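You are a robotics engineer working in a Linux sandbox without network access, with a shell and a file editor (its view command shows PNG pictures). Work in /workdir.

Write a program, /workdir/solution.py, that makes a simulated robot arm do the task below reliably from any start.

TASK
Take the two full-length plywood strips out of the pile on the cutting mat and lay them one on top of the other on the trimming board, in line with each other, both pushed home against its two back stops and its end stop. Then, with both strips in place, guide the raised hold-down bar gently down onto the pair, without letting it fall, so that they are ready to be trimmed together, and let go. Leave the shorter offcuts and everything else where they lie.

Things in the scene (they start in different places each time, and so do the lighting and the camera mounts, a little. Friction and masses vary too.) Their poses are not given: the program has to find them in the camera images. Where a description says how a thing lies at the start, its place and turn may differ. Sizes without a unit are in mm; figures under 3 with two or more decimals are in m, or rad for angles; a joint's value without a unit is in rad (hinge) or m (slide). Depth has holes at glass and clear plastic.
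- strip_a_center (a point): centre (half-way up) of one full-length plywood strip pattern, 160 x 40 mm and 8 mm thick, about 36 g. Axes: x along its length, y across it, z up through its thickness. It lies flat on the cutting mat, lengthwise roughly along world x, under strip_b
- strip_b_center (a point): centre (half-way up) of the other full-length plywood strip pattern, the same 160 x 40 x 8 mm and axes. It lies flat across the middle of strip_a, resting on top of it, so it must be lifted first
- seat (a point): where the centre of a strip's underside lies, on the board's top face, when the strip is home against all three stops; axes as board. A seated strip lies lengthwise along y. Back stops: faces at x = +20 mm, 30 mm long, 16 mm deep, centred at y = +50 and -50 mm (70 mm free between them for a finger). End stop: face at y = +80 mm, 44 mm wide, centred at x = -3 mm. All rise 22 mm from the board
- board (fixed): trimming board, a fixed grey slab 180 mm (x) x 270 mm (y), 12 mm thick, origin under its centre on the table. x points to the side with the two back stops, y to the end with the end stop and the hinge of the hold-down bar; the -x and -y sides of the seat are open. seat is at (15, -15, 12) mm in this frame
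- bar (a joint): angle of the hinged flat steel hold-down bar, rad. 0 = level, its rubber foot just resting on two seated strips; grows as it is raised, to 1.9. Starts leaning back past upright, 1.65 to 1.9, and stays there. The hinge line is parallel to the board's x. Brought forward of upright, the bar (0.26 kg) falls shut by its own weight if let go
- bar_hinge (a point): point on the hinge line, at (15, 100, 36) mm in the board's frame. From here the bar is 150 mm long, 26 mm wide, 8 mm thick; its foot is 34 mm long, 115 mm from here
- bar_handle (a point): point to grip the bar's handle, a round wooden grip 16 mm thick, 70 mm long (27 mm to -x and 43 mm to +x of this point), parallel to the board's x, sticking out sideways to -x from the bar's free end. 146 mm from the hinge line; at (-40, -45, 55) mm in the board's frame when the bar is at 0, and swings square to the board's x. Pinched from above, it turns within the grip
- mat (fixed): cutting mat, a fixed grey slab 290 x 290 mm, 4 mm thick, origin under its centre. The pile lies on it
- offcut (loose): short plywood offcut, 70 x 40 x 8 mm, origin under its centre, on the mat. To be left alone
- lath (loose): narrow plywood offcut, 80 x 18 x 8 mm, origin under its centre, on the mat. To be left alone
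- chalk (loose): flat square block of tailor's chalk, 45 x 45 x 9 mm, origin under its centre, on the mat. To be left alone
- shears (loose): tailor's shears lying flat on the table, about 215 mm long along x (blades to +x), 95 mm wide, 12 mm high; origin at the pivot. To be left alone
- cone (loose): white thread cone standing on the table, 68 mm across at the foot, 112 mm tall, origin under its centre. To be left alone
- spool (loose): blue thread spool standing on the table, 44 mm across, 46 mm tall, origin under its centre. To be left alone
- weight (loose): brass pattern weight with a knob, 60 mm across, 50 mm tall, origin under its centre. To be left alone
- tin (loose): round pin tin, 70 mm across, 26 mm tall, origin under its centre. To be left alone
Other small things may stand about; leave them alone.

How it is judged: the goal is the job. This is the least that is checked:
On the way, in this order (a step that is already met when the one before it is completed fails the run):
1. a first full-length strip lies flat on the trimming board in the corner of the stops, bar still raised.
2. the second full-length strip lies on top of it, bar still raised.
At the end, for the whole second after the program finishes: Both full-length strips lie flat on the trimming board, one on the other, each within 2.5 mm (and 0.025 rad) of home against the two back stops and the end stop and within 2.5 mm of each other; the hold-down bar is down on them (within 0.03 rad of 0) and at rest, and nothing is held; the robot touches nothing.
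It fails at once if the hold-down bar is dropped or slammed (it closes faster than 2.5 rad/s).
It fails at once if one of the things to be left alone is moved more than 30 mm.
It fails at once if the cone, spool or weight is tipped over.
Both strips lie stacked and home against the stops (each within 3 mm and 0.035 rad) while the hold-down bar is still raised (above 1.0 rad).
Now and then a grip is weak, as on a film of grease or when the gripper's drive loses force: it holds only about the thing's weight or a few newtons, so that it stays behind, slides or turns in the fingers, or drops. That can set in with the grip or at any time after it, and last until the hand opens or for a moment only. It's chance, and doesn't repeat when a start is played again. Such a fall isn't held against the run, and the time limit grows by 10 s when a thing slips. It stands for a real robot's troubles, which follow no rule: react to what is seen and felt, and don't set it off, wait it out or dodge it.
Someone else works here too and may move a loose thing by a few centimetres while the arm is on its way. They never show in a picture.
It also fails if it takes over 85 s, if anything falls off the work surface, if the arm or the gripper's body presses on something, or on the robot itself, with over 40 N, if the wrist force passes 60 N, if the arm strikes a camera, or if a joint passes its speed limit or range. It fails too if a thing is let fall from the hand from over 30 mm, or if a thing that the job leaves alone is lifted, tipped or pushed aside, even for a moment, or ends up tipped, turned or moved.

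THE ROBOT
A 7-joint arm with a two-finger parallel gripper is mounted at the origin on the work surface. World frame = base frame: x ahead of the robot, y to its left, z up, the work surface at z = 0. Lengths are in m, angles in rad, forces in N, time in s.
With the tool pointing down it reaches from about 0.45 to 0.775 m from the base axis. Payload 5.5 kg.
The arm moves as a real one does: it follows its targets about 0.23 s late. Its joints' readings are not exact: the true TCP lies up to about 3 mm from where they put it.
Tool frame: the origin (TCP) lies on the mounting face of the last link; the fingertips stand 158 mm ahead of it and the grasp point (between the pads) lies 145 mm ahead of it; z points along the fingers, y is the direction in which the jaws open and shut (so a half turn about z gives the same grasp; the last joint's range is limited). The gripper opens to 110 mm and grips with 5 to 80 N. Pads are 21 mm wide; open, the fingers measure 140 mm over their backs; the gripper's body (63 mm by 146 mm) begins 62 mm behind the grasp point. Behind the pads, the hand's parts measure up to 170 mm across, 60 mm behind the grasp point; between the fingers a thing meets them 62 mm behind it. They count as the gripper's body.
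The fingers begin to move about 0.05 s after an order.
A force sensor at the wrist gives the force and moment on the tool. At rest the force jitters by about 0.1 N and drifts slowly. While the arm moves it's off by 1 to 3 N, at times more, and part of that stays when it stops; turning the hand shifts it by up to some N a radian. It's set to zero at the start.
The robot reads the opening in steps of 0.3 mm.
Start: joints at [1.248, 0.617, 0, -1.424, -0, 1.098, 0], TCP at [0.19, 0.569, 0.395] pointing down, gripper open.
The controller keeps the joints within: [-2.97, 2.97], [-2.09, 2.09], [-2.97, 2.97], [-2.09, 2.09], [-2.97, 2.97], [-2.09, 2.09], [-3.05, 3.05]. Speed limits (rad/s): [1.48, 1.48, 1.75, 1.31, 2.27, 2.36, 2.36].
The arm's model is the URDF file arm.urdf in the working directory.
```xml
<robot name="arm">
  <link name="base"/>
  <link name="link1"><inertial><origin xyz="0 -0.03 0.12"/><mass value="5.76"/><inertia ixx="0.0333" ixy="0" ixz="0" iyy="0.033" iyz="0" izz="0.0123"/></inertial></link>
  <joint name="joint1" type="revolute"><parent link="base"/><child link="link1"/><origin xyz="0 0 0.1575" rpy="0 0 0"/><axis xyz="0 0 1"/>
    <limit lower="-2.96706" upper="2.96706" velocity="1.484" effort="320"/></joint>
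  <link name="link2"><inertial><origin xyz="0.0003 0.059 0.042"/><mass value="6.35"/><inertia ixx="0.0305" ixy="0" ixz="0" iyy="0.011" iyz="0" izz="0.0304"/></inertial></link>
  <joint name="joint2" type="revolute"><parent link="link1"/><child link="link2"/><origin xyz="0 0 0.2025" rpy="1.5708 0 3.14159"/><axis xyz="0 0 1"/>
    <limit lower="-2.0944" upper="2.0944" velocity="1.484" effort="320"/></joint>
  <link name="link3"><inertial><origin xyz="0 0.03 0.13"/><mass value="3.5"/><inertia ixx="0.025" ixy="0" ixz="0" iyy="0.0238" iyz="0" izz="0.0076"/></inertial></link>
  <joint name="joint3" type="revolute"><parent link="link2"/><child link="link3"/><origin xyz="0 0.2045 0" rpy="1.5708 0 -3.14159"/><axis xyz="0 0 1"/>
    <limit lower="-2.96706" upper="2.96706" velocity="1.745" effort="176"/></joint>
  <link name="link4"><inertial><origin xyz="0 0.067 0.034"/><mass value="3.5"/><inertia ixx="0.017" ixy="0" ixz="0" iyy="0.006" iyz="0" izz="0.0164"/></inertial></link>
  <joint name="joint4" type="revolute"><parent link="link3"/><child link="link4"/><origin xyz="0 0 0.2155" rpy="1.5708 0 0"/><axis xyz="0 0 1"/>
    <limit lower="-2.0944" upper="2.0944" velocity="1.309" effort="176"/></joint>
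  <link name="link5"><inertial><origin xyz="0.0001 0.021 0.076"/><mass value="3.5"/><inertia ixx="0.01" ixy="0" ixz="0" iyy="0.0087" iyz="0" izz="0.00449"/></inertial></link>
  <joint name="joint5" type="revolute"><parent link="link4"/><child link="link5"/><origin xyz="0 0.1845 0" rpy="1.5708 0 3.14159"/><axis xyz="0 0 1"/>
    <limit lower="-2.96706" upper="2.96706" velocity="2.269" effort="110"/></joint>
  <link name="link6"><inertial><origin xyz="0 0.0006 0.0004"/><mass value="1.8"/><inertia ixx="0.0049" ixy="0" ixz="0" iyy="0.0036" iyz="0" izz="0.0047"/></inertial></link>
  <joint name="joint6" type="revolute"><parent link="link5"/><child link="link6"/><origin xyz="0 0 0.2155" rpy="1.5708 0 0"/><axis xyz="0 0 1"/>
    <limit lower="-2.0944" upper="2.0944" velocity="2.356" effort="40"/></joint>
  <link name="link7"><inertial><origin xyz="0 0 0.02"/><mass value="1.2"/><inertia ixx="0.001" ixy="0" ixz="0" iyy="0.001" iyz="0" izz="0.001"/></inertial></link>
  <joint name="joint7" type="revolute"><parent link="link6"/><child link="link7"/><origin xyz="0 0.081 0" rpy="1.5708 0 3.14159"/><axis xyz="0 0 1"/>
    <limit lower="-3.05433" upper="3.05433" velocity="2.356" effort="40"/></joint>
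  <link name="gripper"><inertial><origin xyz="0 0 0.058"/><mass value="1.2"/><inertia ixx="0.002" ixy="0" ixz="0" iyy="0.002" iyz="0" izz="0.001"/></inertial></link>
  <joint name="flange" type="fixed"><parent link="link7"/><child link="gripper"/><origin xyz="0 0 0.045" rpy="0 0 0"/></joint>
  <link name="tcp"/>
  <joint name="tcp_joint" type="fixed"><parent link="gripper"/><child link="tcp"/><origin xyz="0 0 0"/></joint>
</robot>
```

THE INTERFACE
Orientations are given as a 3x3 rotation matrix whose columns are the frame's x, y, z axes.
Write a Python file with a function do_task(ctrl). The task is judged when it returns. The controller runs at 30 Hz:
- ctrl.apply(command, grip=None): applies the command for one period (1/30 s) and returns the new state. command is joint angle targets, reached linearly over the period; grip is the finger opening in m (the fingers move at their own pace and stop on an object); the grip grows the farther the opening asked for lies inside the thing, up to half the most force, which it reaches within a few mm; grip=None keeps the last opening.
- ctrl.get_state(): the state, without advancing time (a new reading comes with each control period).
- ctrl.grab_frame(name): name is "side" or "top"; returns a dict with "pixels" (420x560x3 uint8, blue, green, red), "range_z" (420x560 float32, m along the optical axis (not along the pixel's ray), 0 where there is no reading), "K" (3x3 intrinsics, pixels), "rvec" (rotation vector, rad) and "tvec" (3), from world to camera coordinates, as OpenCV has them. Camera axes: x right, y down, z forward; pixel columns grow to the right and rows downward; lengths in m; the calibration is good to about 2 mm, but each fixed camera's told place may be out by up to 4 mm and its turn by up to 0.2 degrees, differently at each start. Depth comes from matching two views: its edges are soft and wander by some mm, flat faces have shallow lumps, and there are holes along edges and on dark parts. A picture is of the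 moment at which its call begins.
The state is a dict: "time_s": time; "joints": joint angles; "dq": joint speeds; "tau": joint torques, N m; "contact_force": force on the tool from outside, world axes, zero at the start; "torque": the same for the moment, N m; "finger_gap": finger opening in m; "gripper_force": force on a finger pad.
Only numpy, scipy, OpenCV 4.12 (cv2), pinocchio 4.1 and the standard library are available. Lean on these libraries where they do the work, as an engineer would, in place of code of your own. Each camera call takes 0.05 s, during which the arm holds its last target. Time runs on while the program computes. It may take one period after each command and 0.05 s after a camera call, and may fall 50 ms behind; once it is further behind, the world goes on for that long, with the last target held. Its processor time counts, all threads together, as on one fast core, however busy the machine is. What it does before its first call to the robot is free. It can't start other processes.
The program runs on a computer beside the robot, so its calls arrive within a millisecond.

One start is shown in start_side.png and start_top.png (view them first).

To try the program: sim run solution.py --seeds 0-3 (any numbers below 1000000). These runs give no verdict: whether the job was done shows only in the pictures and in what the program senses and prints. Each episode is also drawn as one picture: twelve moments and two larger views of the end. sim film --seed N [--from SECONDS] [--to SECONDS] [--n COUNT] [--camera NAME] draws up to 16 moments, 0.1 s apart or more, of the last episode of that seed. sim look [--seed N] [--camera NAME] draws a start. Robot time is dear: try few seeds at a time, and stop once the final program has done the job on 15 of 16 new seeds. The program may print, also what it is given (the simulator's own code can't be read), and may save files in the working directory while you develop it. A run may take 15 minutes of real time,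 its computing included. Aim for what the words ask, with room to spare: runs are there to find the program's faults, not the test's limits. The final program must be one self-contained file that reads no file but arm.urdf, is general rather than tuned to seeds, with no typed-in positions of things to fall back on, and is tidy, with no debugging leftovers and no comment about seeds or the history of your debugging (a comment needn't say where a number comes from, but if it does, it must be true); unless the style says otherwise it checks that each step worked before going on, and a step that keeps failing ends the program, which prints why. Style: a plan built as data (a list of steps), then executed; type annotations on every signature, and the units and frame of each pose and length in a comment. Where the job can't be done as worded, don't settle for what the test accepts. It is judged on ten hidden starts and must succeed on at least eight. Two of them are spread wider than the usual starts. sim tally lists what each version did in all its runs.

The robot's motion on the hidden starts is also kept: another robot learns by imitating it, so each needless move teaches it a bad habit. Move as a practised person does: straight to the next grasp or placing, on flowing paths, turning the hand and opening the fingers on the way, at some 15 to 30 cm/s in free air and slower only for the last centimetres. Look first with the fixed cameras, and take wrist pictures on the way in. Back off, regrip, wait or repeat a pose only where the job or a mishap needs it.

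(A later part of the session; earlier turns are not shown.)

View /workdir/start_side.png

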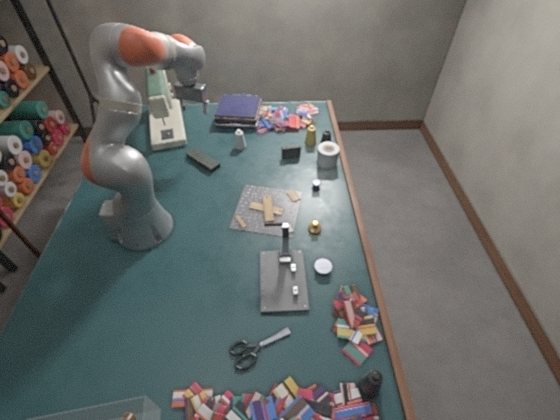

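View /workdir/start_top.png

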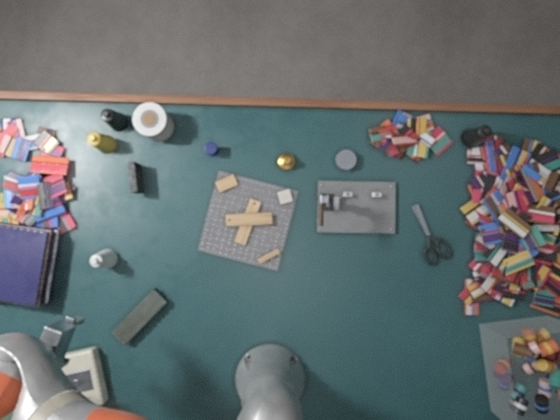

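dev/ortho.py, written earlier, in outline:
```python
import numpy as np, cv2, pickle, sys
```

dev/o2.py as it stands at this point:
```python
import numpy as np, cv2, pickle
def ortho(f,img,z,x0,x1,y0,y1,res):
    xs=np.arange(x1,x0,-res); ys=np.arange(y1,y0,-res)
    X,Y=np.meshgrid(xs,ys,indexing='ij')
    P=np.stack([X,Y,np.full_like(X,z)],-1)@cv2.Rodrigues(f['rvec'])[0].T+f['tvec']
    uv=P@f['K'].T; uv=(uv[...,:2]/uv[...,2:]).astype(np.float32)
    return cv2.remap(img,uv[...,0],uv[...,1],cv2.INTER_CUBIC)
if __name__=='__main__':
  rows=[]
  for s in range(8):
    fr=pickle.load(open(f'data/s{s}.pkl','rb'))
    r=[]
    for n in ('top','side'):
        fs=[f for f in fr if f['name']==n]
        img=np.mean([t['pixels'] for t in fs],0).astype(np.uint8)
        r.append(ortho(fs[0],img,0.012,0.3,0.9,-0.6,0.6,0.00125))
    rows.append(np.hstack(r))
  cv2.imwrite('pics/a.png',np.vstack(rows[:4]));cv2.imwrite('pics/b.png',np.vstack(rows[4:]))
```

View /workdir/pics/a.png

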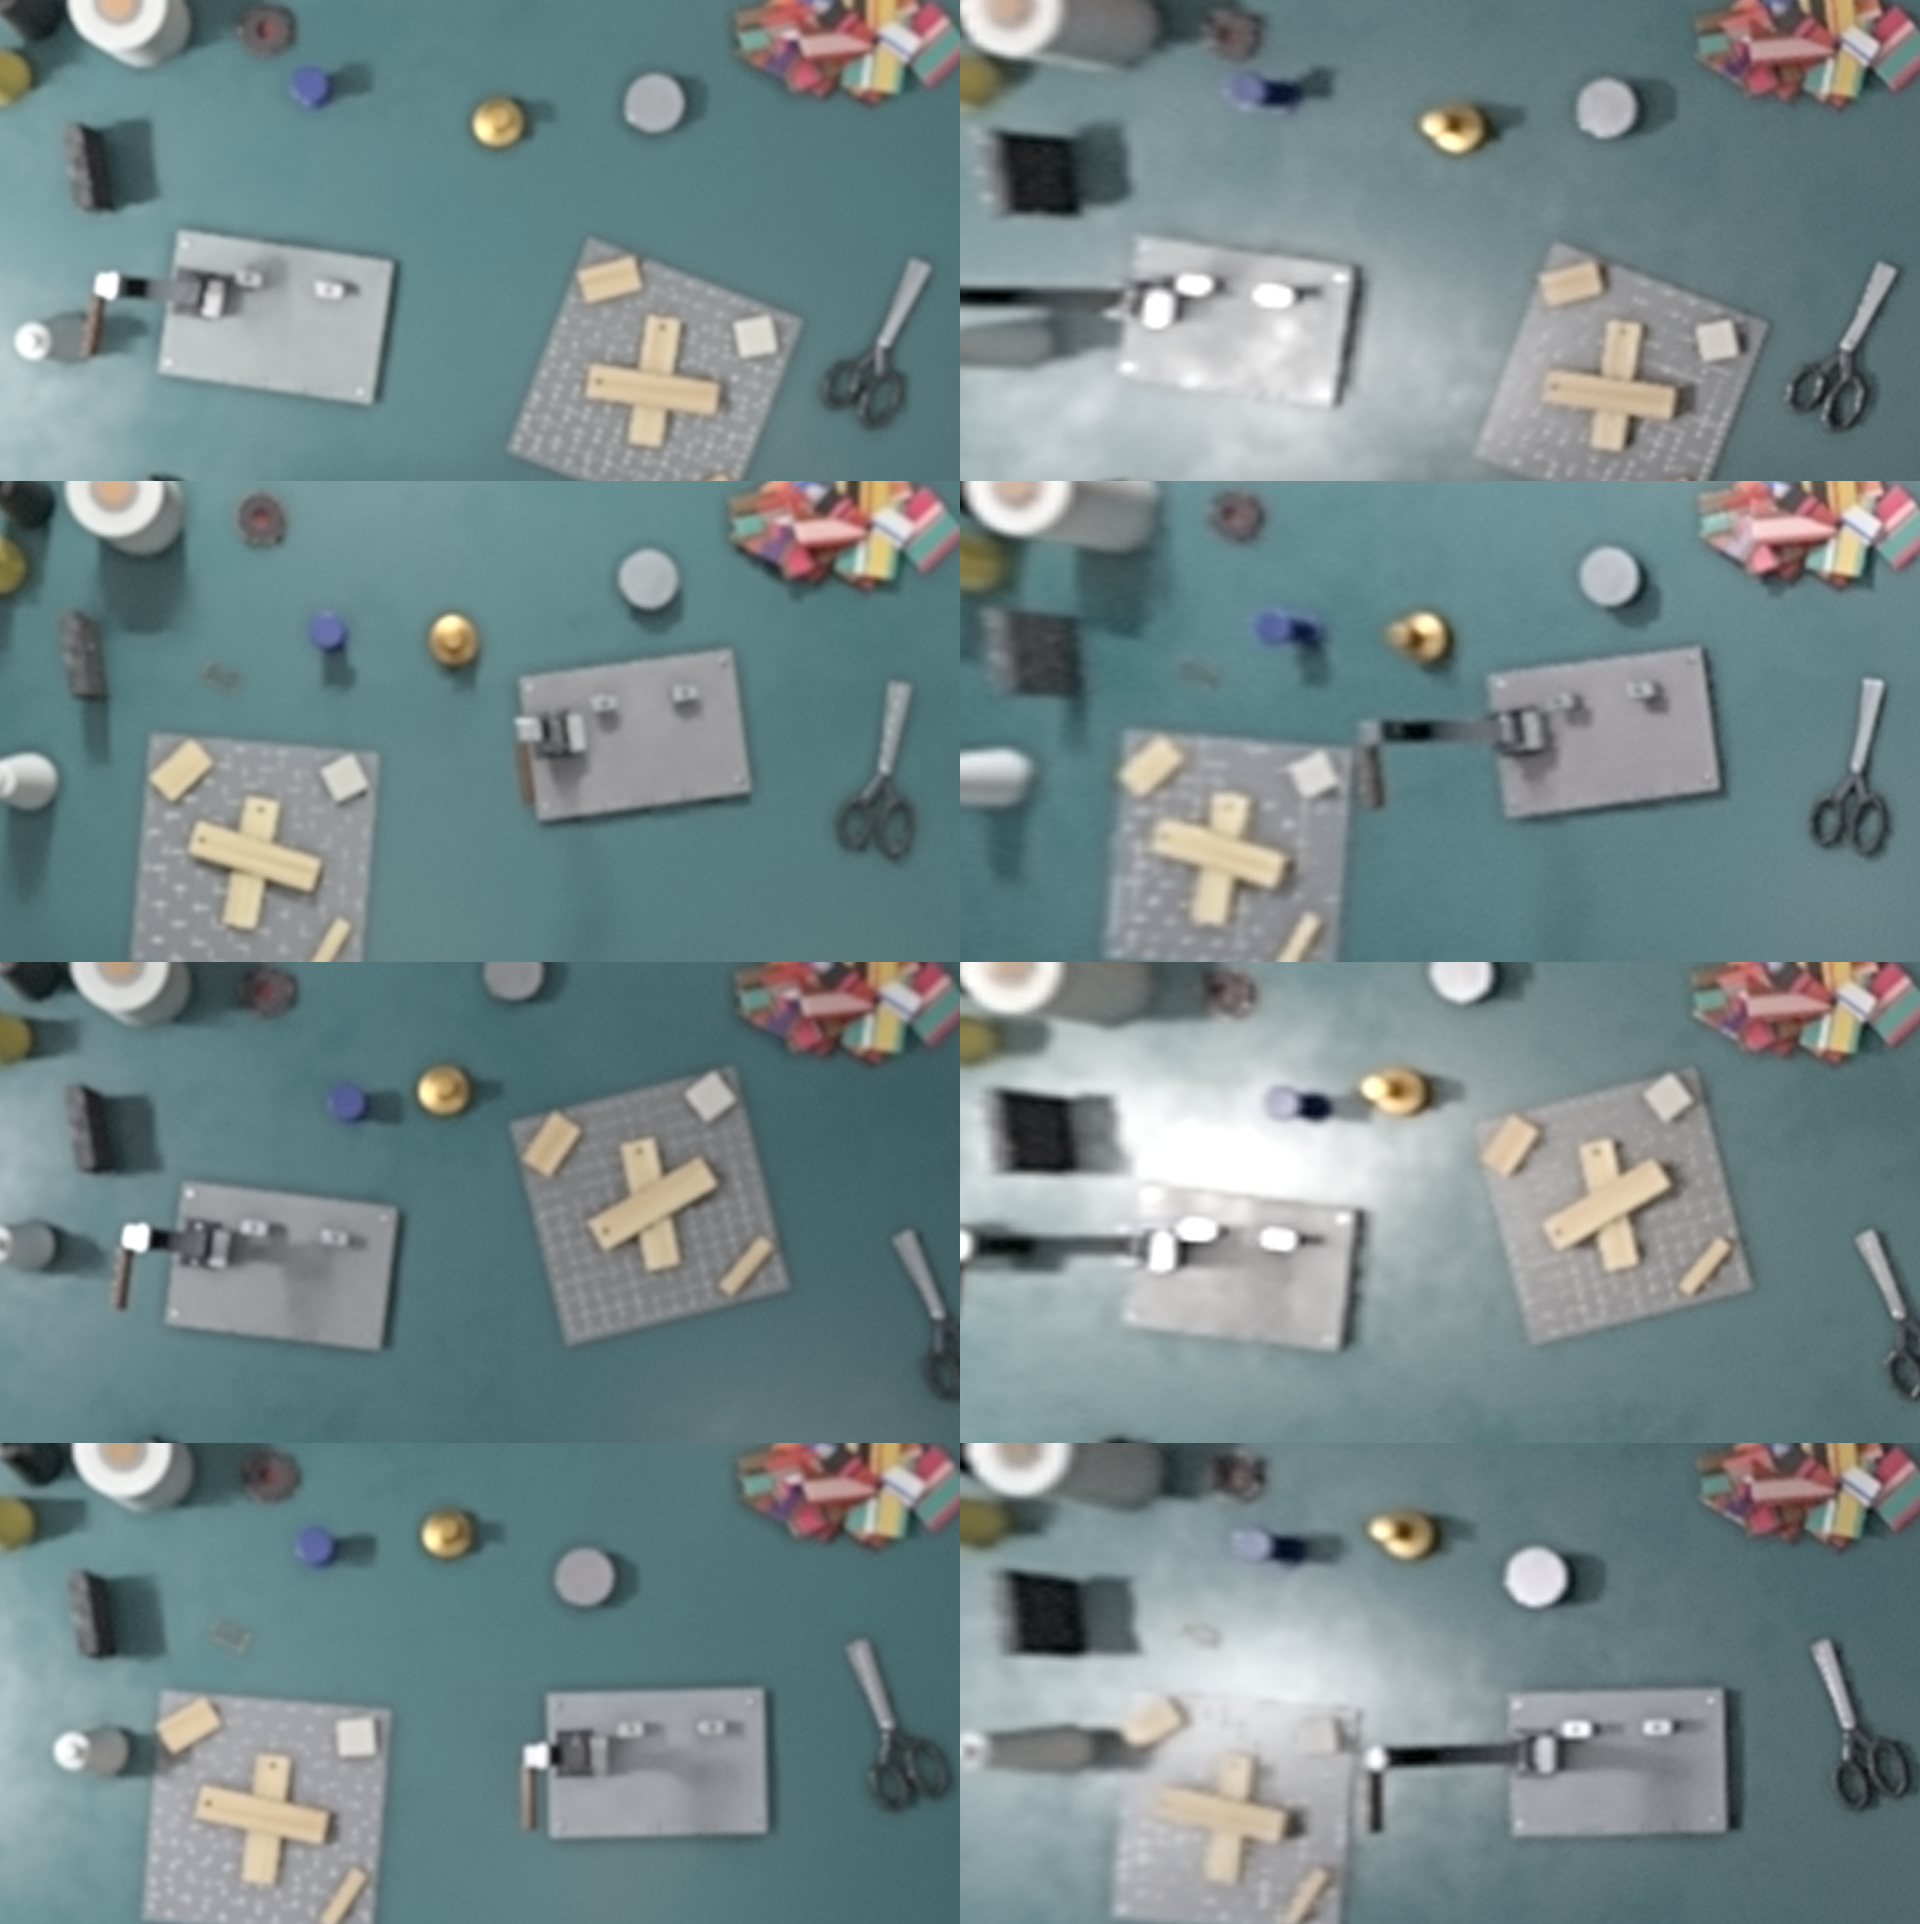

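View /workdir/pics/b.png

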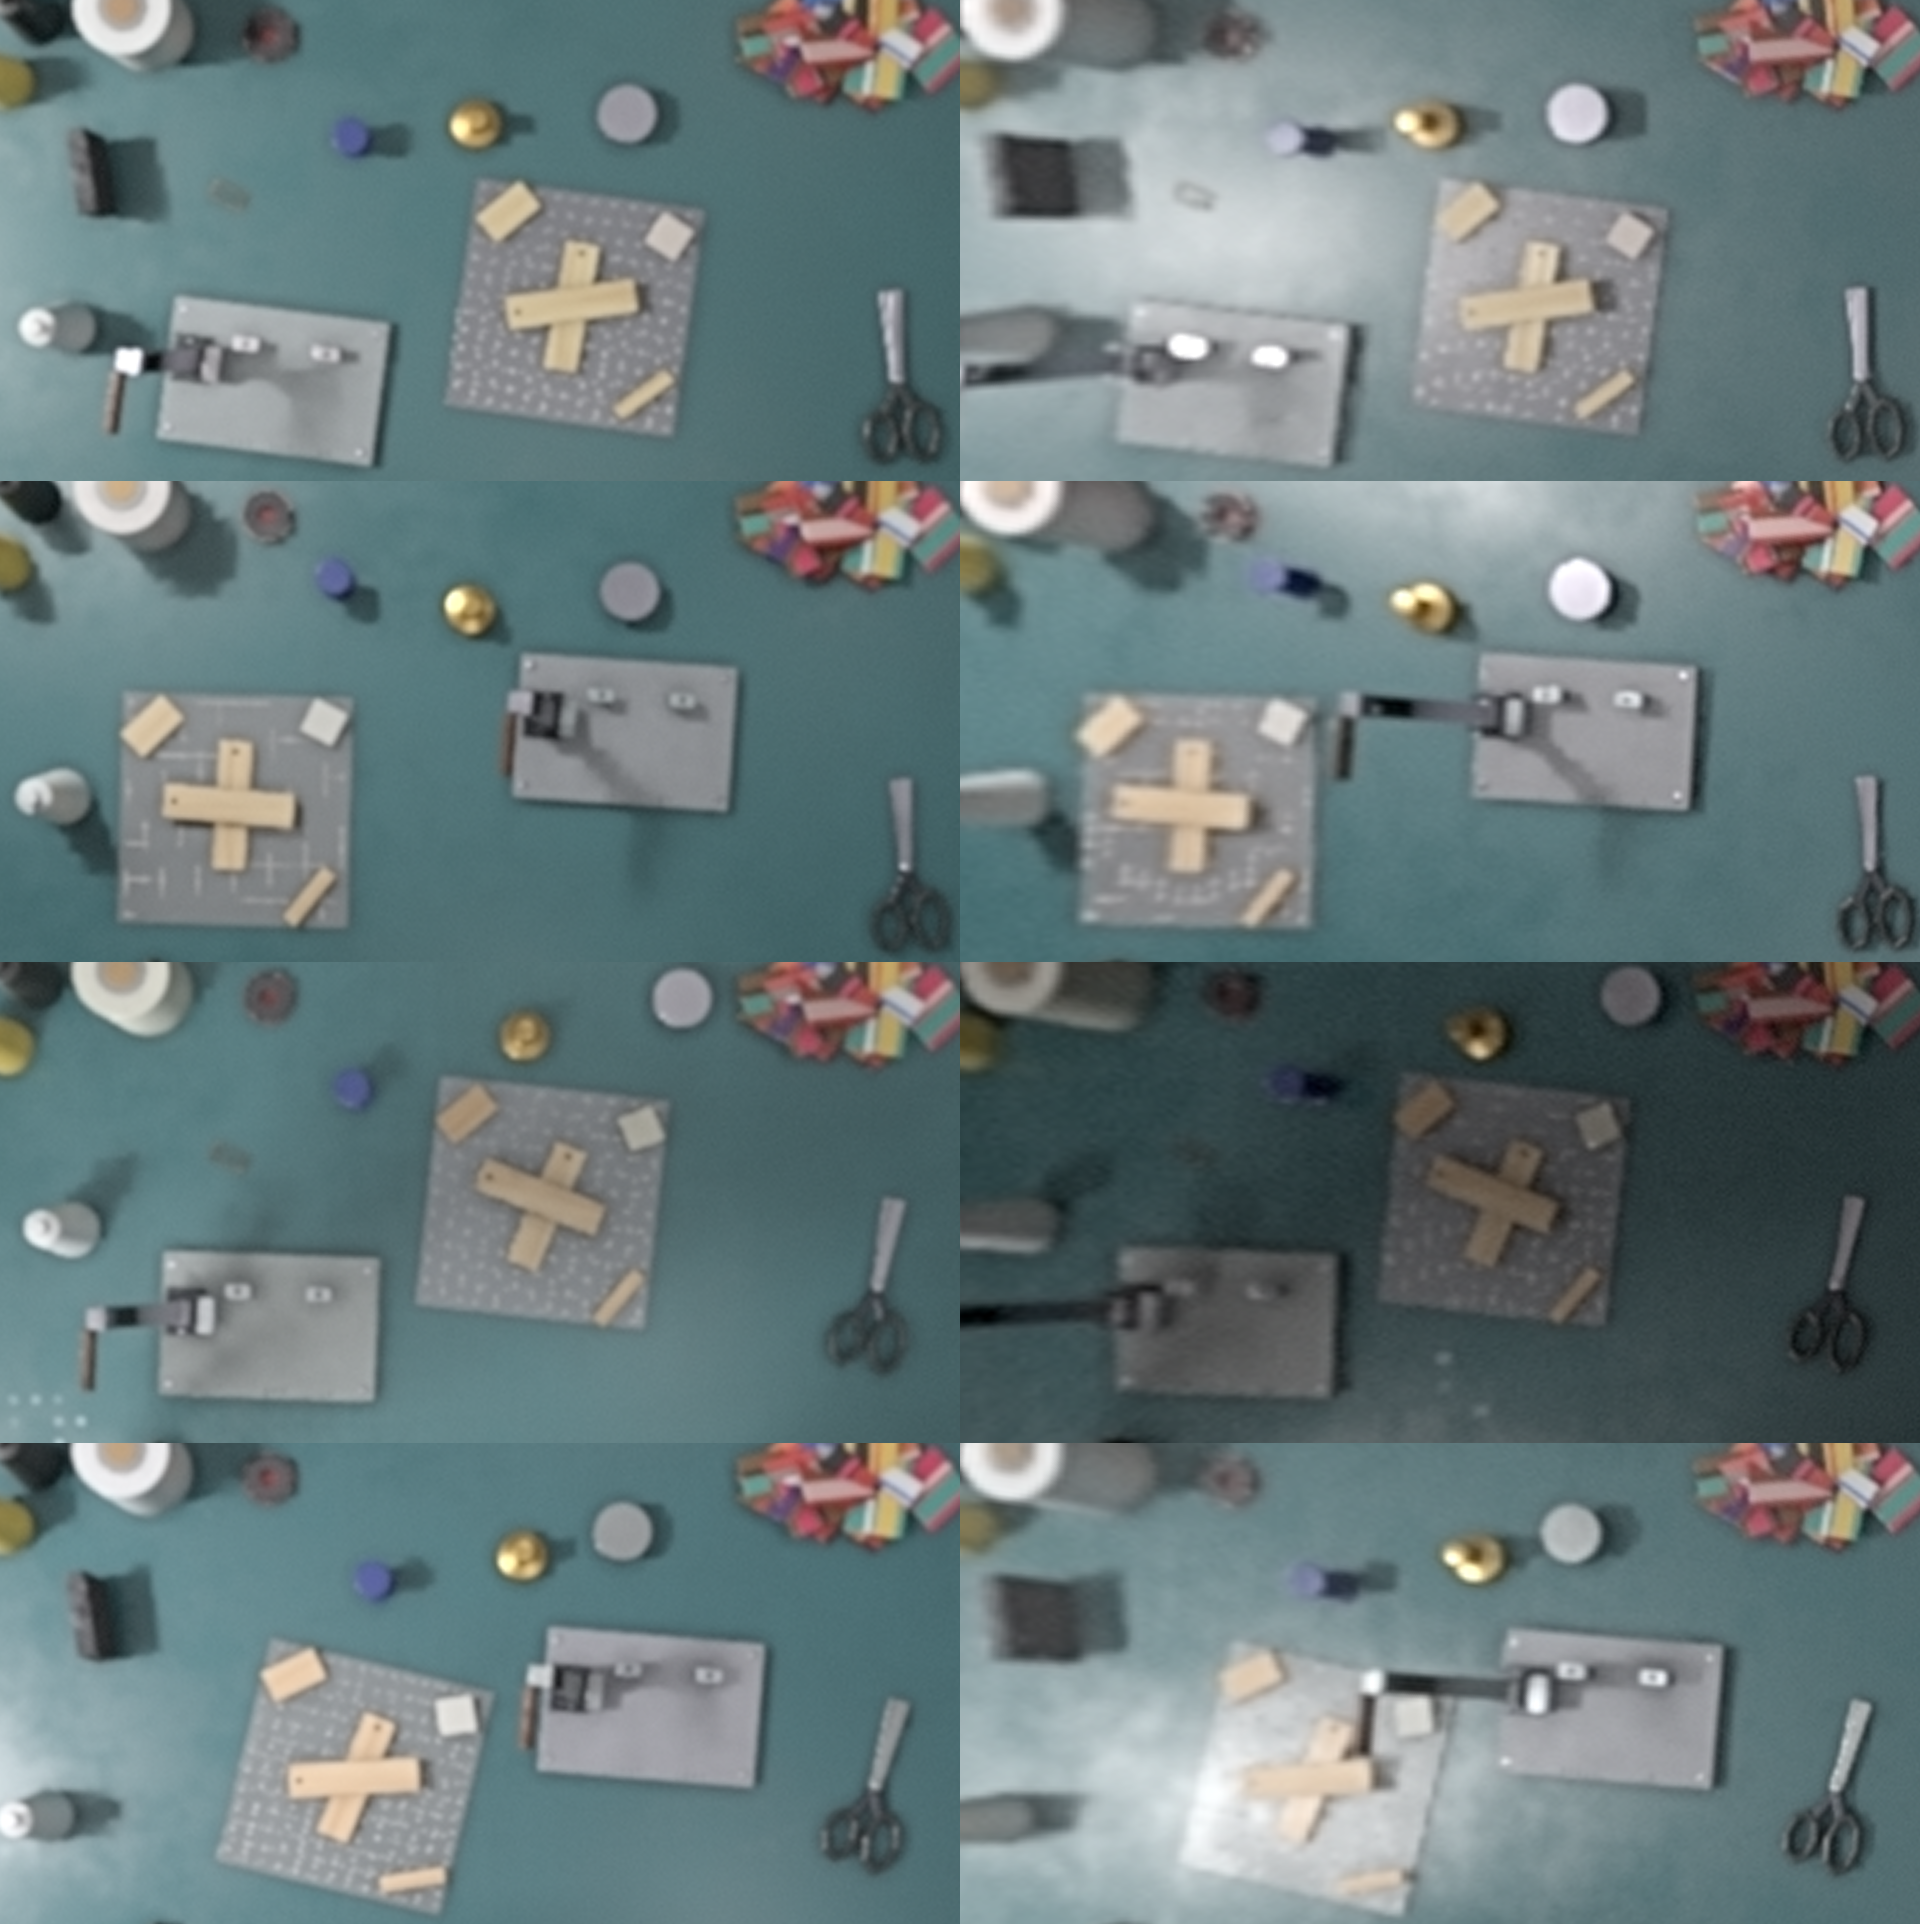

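```bash
cd /workdir; cat > dev/o3.py <<'E'
import numpy as np, cv2, pickle, sys
sys.path.insert(0,'dev')
from ortho import cloud
from o2 import ortho
rows=[]
for s in range(8):
    fr=pickle.load(open(f'data/s{s}.pkl','rb'))
    r=[]
    for f in fr[:4]:
        P=cloud(f); m=(f['range_z']>0)&(abs(P[...,2])<0.012)&(P[...,0]>0.15)&(P[...,0]<0.85)&(abs(P[...,1])<0.6)
        Q=P[m]; A=np.c_[Q[:,0]-.5,Q[:,1],np.ones(len(Q))]; k=np.ones(len(Q),bool)
        for i in range(5):
            c=np.linalg.lstsq(A[k],Q[k,2],rcond=None)[0]; k=abs(A@c-Q[:,2])<0.006
        print(s,f['name'],np.round(c*1000,2),end=' | ')
    print()
    for f in fr[:2]:
        p=f['pixels'].astype(np.float32)
        w=(p[...,2]-p[...,0])/(p[...,2]+p[...,0]+10)
        o=ortho(f,w,0.012,0.25,0.9,-0.6,0.6,0.0025)
        r.append(cv2.applyColorMap(np.clip((o+.3)/.6*255,0,255).astype(np.uint8),cv2.COLORMAP_TURBO))
        h=cloud(f)[...,2].astype(np.float32); h[f['range_z']==0]=-1
        o=ortho(f,h,0.012,0.25,0.9,-0.6,0.6,0.0025)
        r.append(cv2.applyColorMap(np.clip((o+.01)/.22*255,0,255).astype(np.uint8),cv2.COLORMAP_TURBO))
    rows.append(np.hstack(r))
cv2.imwrite('pics/a.png',np.vstack(rows))
E
python3 dev/o3.py
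```

View /workdir/pics/a.png

```text
0 top [0.26 0.49 1.22] | 0 side [-3.95  2.71  2.64] | 0 top [0.38 0.39 1.29] | 0 side [-5.29  2.39  2.4 ] | 
1 top [ 0.2   3.42 -6.05] | 1 side [-0.97  0.6  -5.62] | 1 top [ 0.17  3.59 -6.05] | 1 side [-1.19  0.49 -5.56] | 
2 top [ 4.42  0.14 -1.21] | 2 side [ 6.62  1.67 -1.15] | 2 top [ 4.02 -0.16 -1.19] | 2 side [ 6.11  1.19 -1.36] | 
3 top [ 0.86 -1.7  -1.58] | 3 side [ 0.8  -2.42 -1.79] | 3 top [ 0.36 -1.28 -1.64] | 3 side [ 1.2  -3.03 -1.77] | 
4 top [-0.86 -1.16  5.67] | 4 side [-0.66  2.36  1.8 ] | 4 top [-0.32 -1.43  5.47] | 4 side [0.56 2.81 2.09] | 
5 top [0.53 0.87 4.65] | 5 side [ 2.5   2.79 -1.08] | 5 top [1.01 1.24 4.52] | 5 side [ 2.54  2.4  -1.23] | 
6 top [ 1.78 -2.9  -1.26] | 6 side [ 4.85  0.4  -4.32] | 6 top [ 2.25 -3.23 -1.29] | 6 side [ 3.85  1.09 -4.09] | 
7 top [ 3.01 -0.77  1.56] | 7 side [ 0.87  0.98 -0.09] | 7 top [ 2.41 -1.04  1.41] | 7 side [ 0.45  0.22 -0.39] |
```

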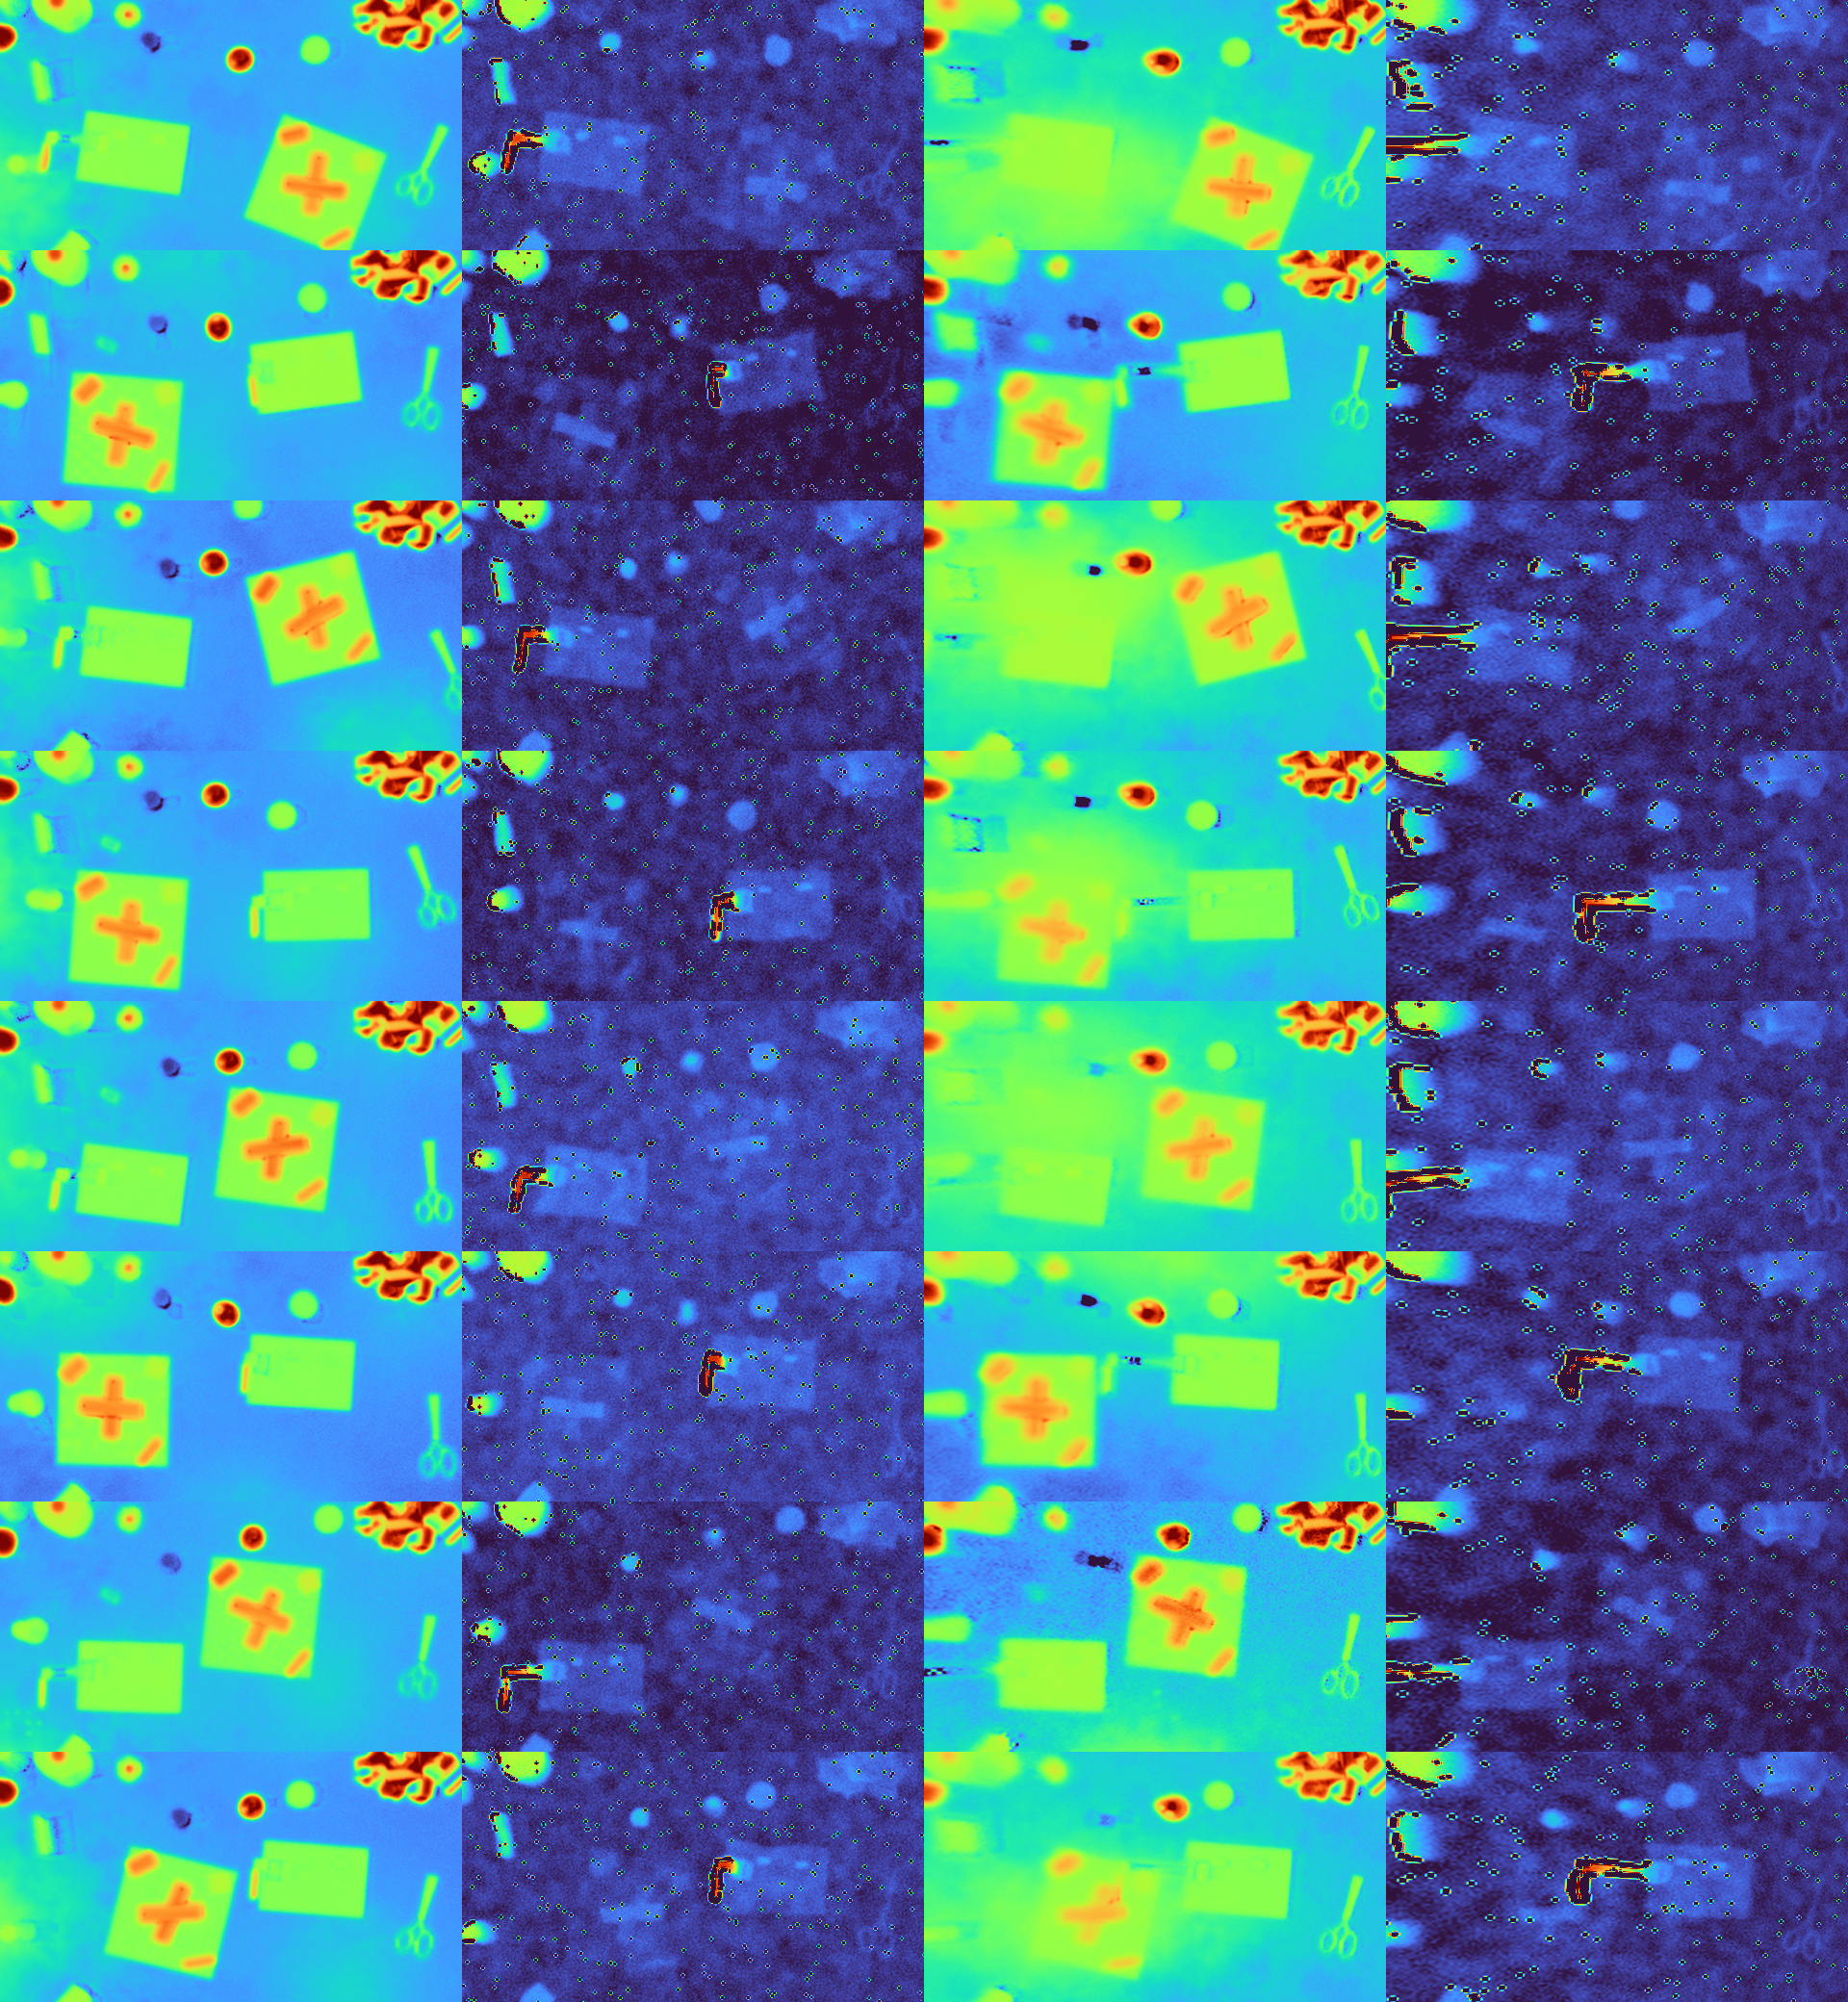

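```bash
cd /workdir; cat > dev/edge.py <<'E'
import numpy as np, cv2, pickle, sys, time
sys.path.insert(0,'dev')
def proj(f,P):
    p=(P@cv2.Rodrigues(f['rvec'])[0].T+f['tvec'])@f['K'].T
    return (p[...,:2]/p[...,2:]).astype(np.float32)
def rot(a): return np.array([[np.cos(a),-np.sin(a)],[np.sin(a),np.cos(a)]])
def fit(f,img,pose,size,ztop,zbot,free=True):
    pose=np.array(pose,float); hx,hy=np.array(size)/2
    cam=-cv2.Rodrigues(f['rvec'])[0].T@f['tvec']
    pts=[];ns=[]
    for sg in (1,-1):
        for t in np.arange(-hy+.008,hy-.0079,.004): pts.append((sg*hx,t)); ns.append((sg,0))
        for t in np.arange(-hx+.008,hx-.0079,.004): pts.append((t,sg*hy)); ns.append((0,sg))
    pts=np.array(pts);ns=np.array(ns,float); off=np.arange(-12,12.1,1)/1000
    g=np.zeros(2)
    for it in range(5):
        R=rot(pose[2]); p=(pts+ns*g)@R.T+pose[:2]; n=ns@R.T
        z=np.where(((cam[:2]-p)*n).sum(1)>0,zbot,ztop)
        P=np.concatenate([p[:,None]+n[:,None]*off[None,:,None],np.broadcast_to(z[:,None,None],(len(p),len(off),1))],-1)
        uv=proj(f,P); v=cv2.remap(img,uv[...,0],uv[...,1],cv2.INTER_LINEAR)
        d=np.clip(v[:,:-1]-v[:,1:],0,None)**2; mid=(off[1:]+off[:-1])/2
        e=(d*mid).sum(1)/(d.sum(1)+1e-9); c=v[:,:3].mean(1)-v[:,-3:].mean(1)
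        w=np.clip(c/np.percentile(c,75),0,1)**2
        r=p-pose[:2]; A=np.c_[n,r[:,0]*n[:,1]-r[:,1]*n[:,0],abs(ns)]
        x=np.zeros(5)
        for k in range(3):
            W=w/(1+((e-A@x)/.0015)**2); x=np.linalg.solve(A.T@(A*W[:,None])+np.eye(5)*1e-6,A.T@(W*e))
        pose+=x[:3]; g+=x[3:]
    return pose,g,np.sqrt((W*(e-A@x)**2).sum()/W.sum())
B={0:(277,317,-.13),1:(635,735-480,.13),2:(282,1266-961,-.12),3:(657,1763-1442,.01),4:(273,380,-.12),5:(625,733-480,-.05),6:(270,1326-961,-.03),7:(652,1706-1442,-.07)}
S={0:(653,390,1.45),1:(255,856-480,1.25),2:(652,1204-961,2.1),3:(263,1815-1442,1.35),4:(572,305,1.7),5:(230,806-480,1.5),6:(541,1197-961,1.17),7:(354,1779-1442,1.62)}
for s in range(8):
    fr=pickle.load(open(f'data/s{s}.pkl','rb'))
    print('seed',s)
    for what,D,size,zt,zb in (('board',B,(.18,.27),.012,0),('strip',S,(.16,.04),.02,.012)):
      p0=(0.9-D[s][1]*.00125,.6-D[s][0]*.00125,D[s][2])
      for cam in (0,1):
        o=f'{what} cam{cam} '
        for mode in ('lum','rb','norm'):
            res=[]
            for f in fr[cam::2]:
                p=f['pixels'].astype(np.float32)
                img={'lum':p@np.float32([.114,.587,.299]),'rb':p[...,2]-p[...,0],'norm':(p[...,2]-p[...,0])/(p[...,2]+p[...,0]+10)}[mode]
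                a,g,r=fit(f,img,p0,size,zt,zt if mode=='lum' else zb); res.append(np.r_[a,g,r]*1000)
            m=np.mean(res,0); o+=f'| {mode} {m[0]:.1f} {m[1]:.1f} {m[2]:.0f} g {m[3]:.1f} {m[4]:.1f} r {m[5]:.2f} '
        print(o)
E
python3 dev/edge.py
```

```text
seed 0
board cam0 | lum 504.0 256.2 -148 g -0.0 0.7 r 0.36 | rb 504.2 254.0 -148 g 2.5 4.0 r 0.32 | norm 504.2 256.3 -148 g 2.1 2.4 r 0.28 
board cam1 | lum 500.2 255.9 -151 g -3.8 1.4 r 0.82 | rb 498.8 256.5 -141 g 1.1 0.3 r 0.73 | norm 498.6 261.6 -151 g 0.4 -1.1 r 0.78 
strip cam0 | lum 414.1 -214.4 1422 g 1.0 0.1 r 0.43 | rb 413.8 -214.8 1422 g 1.6 1.3 r 0.23 | norm 414.0 -216.2 1424 g 4.6 4.4 r 0.53 
strip cam1 | lum 408.3 -216.8 1428 g 0.7 0.0 r 0.53 | rb 408.1 -215.7 1424 g -0.7 0.4 r 0.35 | norm 408.8 -219.9 1425 g 2.9 4.3 r 0.71 
seed 1
board cam0 | lum 583.4 -193.3 136 g 0.3 -1.2 r 0.39 | rb 581.6 -193.1 135 g 3.7 1.9 r 0.40 | norm 583.1 -193.1 135 g 2.7 1.8 r 0.35 
board cam1 | lum 586.7 -204.2 133 g 0.1 -0.4 r 0.46 | rb 584.9 -203.3 132 g 3.2 0.5 r 0.36 | norm 586.2 -200.9 133 g 2.2 -1.0 r 0.39 
strip cam0 | lum 432.0 280.7 1262 g 0.7 0.9 r 0.32 | rb 431.3 280.9 1265 g 1.7 1.9 r 0.30 | norm 430.0 280.0 1264 g 4.9 6.1 r 0.49 
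strip cam1 | lum 437.3 269.7 1269 g 2.1 1.6 r 0.58 | rb 436.0 272.4 1268 g 0.3 1.5 r 0.43 | norm 433.9 272.2 1250 g 8.5 6.6 r 0.72 
seed 2
board cam0 | lum 520.8 248.5 -122 g -0.4 0.4 r 0.54 | rb 520.7 246.0 -122 g 2.0 4.3 r 0.33 | norm 521.0 248.3 -122 g 1.9 2.4 r 0.34 
board cam1 | lum 516.1 251.9 -119 g -4.5 1.1 r 0.71 | rb 518.1 251.3 -120 g -0.5 -0.2 r 0.50 | norm 517.9 255.0 -119 g -0.6 -1.4 r 0.53 
strip cam0 | lum 598.1 -214.0 2098 g 1.4 1.0 r 0.36 | rb 598.3 -214.5 2095 g 2.0 2.2 r 0.36 | norm 598.0 -216.1 2095 g 6.7 7.1 r 0.54 
strip cam1 | lum 597.1 -212.2 2103 g 1.3 0.9 r 0.43 | rb 597.6 -211.2 2099 g 0.1 1.0 r 0.34 | norm 598.0 -215.9 2098 g 4.1 6.3 r 0.65 
seed 3
board cam0 | lum 500.5 -220.4 23 g 0.2 1.2 r 0.27 | rb 500.5 -222.9 24 g 2.6 4.3 r 0.39 | norm 500.7 -221.3 24 g 2.3 3.0 r 0.29 
board cam1 | lum 501.2 -222.0 23 g -0.8 -1.0 r 0.55 | rb 501.4 -224.3 23 g 1.7 2.7 r 0.59 | norm 501.3 -219.5 24 g 1.3 -1.5 r 0.55 
strip cam0 | lum 436.1 271.3 1352 g 0.8 0.1 r 0.40 | rb 436.3 271.3 1359 g 1.4 0.8 r 0.23 | norm 436.0 268.4 1358 g 4.6 3.2 r 0.51 
strip cam1 | lum 436.8 263.3 1350 g -3.1 -1.0 r 0.55 | rb 437.7 268.3 1356 g -1.6 -0.1 r 0.48 | norm 438.3 262.7 1353 g 3.5 2.5 r 0.86 
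seed 4
board cam0 | lum 424.5 259.0 -129 g -0.3 0.4 r 0.44 | rb 424.3 256.2 -129 g 2.1 4.0 r 0.33 | norm 424.5 259.0 -129 g 1.9 2.1 r 0.37 
board cam1 | lum 420.4 260.4 -122 g -2.3 1.0 r 0.79 | rb 420.6 257.9 -126 g 0.0 1.5 r 0.66 | norm 419.6 264.4 -125 g -1.5 -2.5 r 0.72 
strip cam0 | lum 520.4 -113.5 1713 g 1.0 0.7 r 0.39 | rb 520.5 -113.7 1711 g 2.0 1.6 r 0.38 | norm 520.5 -115.9 1709 g 6.3 5.2 r 0.63 
strip cam1 | lum 520.2 -113.4 1719 g 1.3 0.3 r 0.53 | rb 520.4 -112.5 1716 g -0.7 0.9 r 0.43 | norm 520.4 -117.0 1718 g 3.1 3.9 r 0.79 
seed 5
board cam0 | lum 586.5 -180.2 -68 g -0.1 0.2 r 0.39 | rb 585.4 -181.4 -65 g 3.1 3.3 r 0.50 | norm 586.5 -180.5 -68 g 2.2 2.4 r 0.33 
board cam1 | lum 587.1 -180.2 -63 g -0.2 0.8 r 0.63 | rb 586.5 -181.5 -62 g 1.9 2.9 r 0.52 | norm 587.2 -177.7 -63 g 1.7 0.3 r 0.54 
strip cam0 | lum 494.7 312.7 1486 g 1.3 0.9 r 0.40 | rb 494.4 312.6 1483 g 1.7 2.2 r 0.30 | norm 493.2 310.5 1484 g 5.4 6.5 r 0.59 
strip cam1 | lum 493.6 315.4 1484 g 4.1 0.6 r 0.57 | rb 492.9 316.9 1486 g 0.7 1.8 r 0.31 | norm 492.7 313.5 1474 g 7.9 8.4 r 0.74 
seed 6
board cam0 | lum 445.0 264.3 -35 g -0.0 -0.4 r 0.48 | rb 445.9 263.8 -34 g 2.7 1.9 r 0.33 | norm 445.3 264.6 -34 g 2.1 1.5 r 0.35 
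board cam1 | lum 450.2 268.3 -36 g -0.3 0.5 r 0.93 | rb 450.9 268.8 -37 g 1.8 -0.0 r 0.65 | norm 450.8 273.3 -35 g 2.4 -0.8 r 0.75 
strip cam0 | lum 606.0 -74.5 1194 g -0.5 -0.1 r 0.53 | rb 606.8 -74.3 1190 g 1.3 1.2 r 0.26 | norm 606.6 -75.0 1188 g 2.8 3.9 r 0.55 
strip cam1 | lum 610.1 -70.3 1187 g 0.9 0.2 r 0.67 | rb 610.2 -69.9 1182 g -0.8 0.3 r 0.39 | norm 610.0 -73.8 1178 g 2.4 5.7 r 0.80 
seed 7
board cam0 | lum 570.3 -212.8 -82 g -0.0 1.1 r 0.38 | rb 570.4 -215.0 -80 g 2.4 3.9 r 0.37 | norm 570.5 -213.6 -81 g 2.2 3.0 r 0.28 
board cam1 | lum 568.4 -211.8 -83 g -0.8 -0.2 r 0.57 | rb 568.8 -211.9 -81 g 1.9 2.3 r 0.52 | norm 568.9 -208.1 -82 g 1.2 0.1 r 0.44 
strip cam0 | lum 482.4 156.7 1627 g 0.9 0.8 r 0.43 | rb 482.6 157.0 1627 g 1.9 1.9 r 0.41 | norm 483.1 154.7 1629 g 5.9 4.8 r 0.52 
strip cam1 | lum 478.2 158.4 1708 g -0.9 -0.5 r 0.83 | rb 480.0 159.8 1616 g -2.4 0.1 r 0.55 | norm 480.3 155.6 1614 g 1.1 0.7 r 0.69
```

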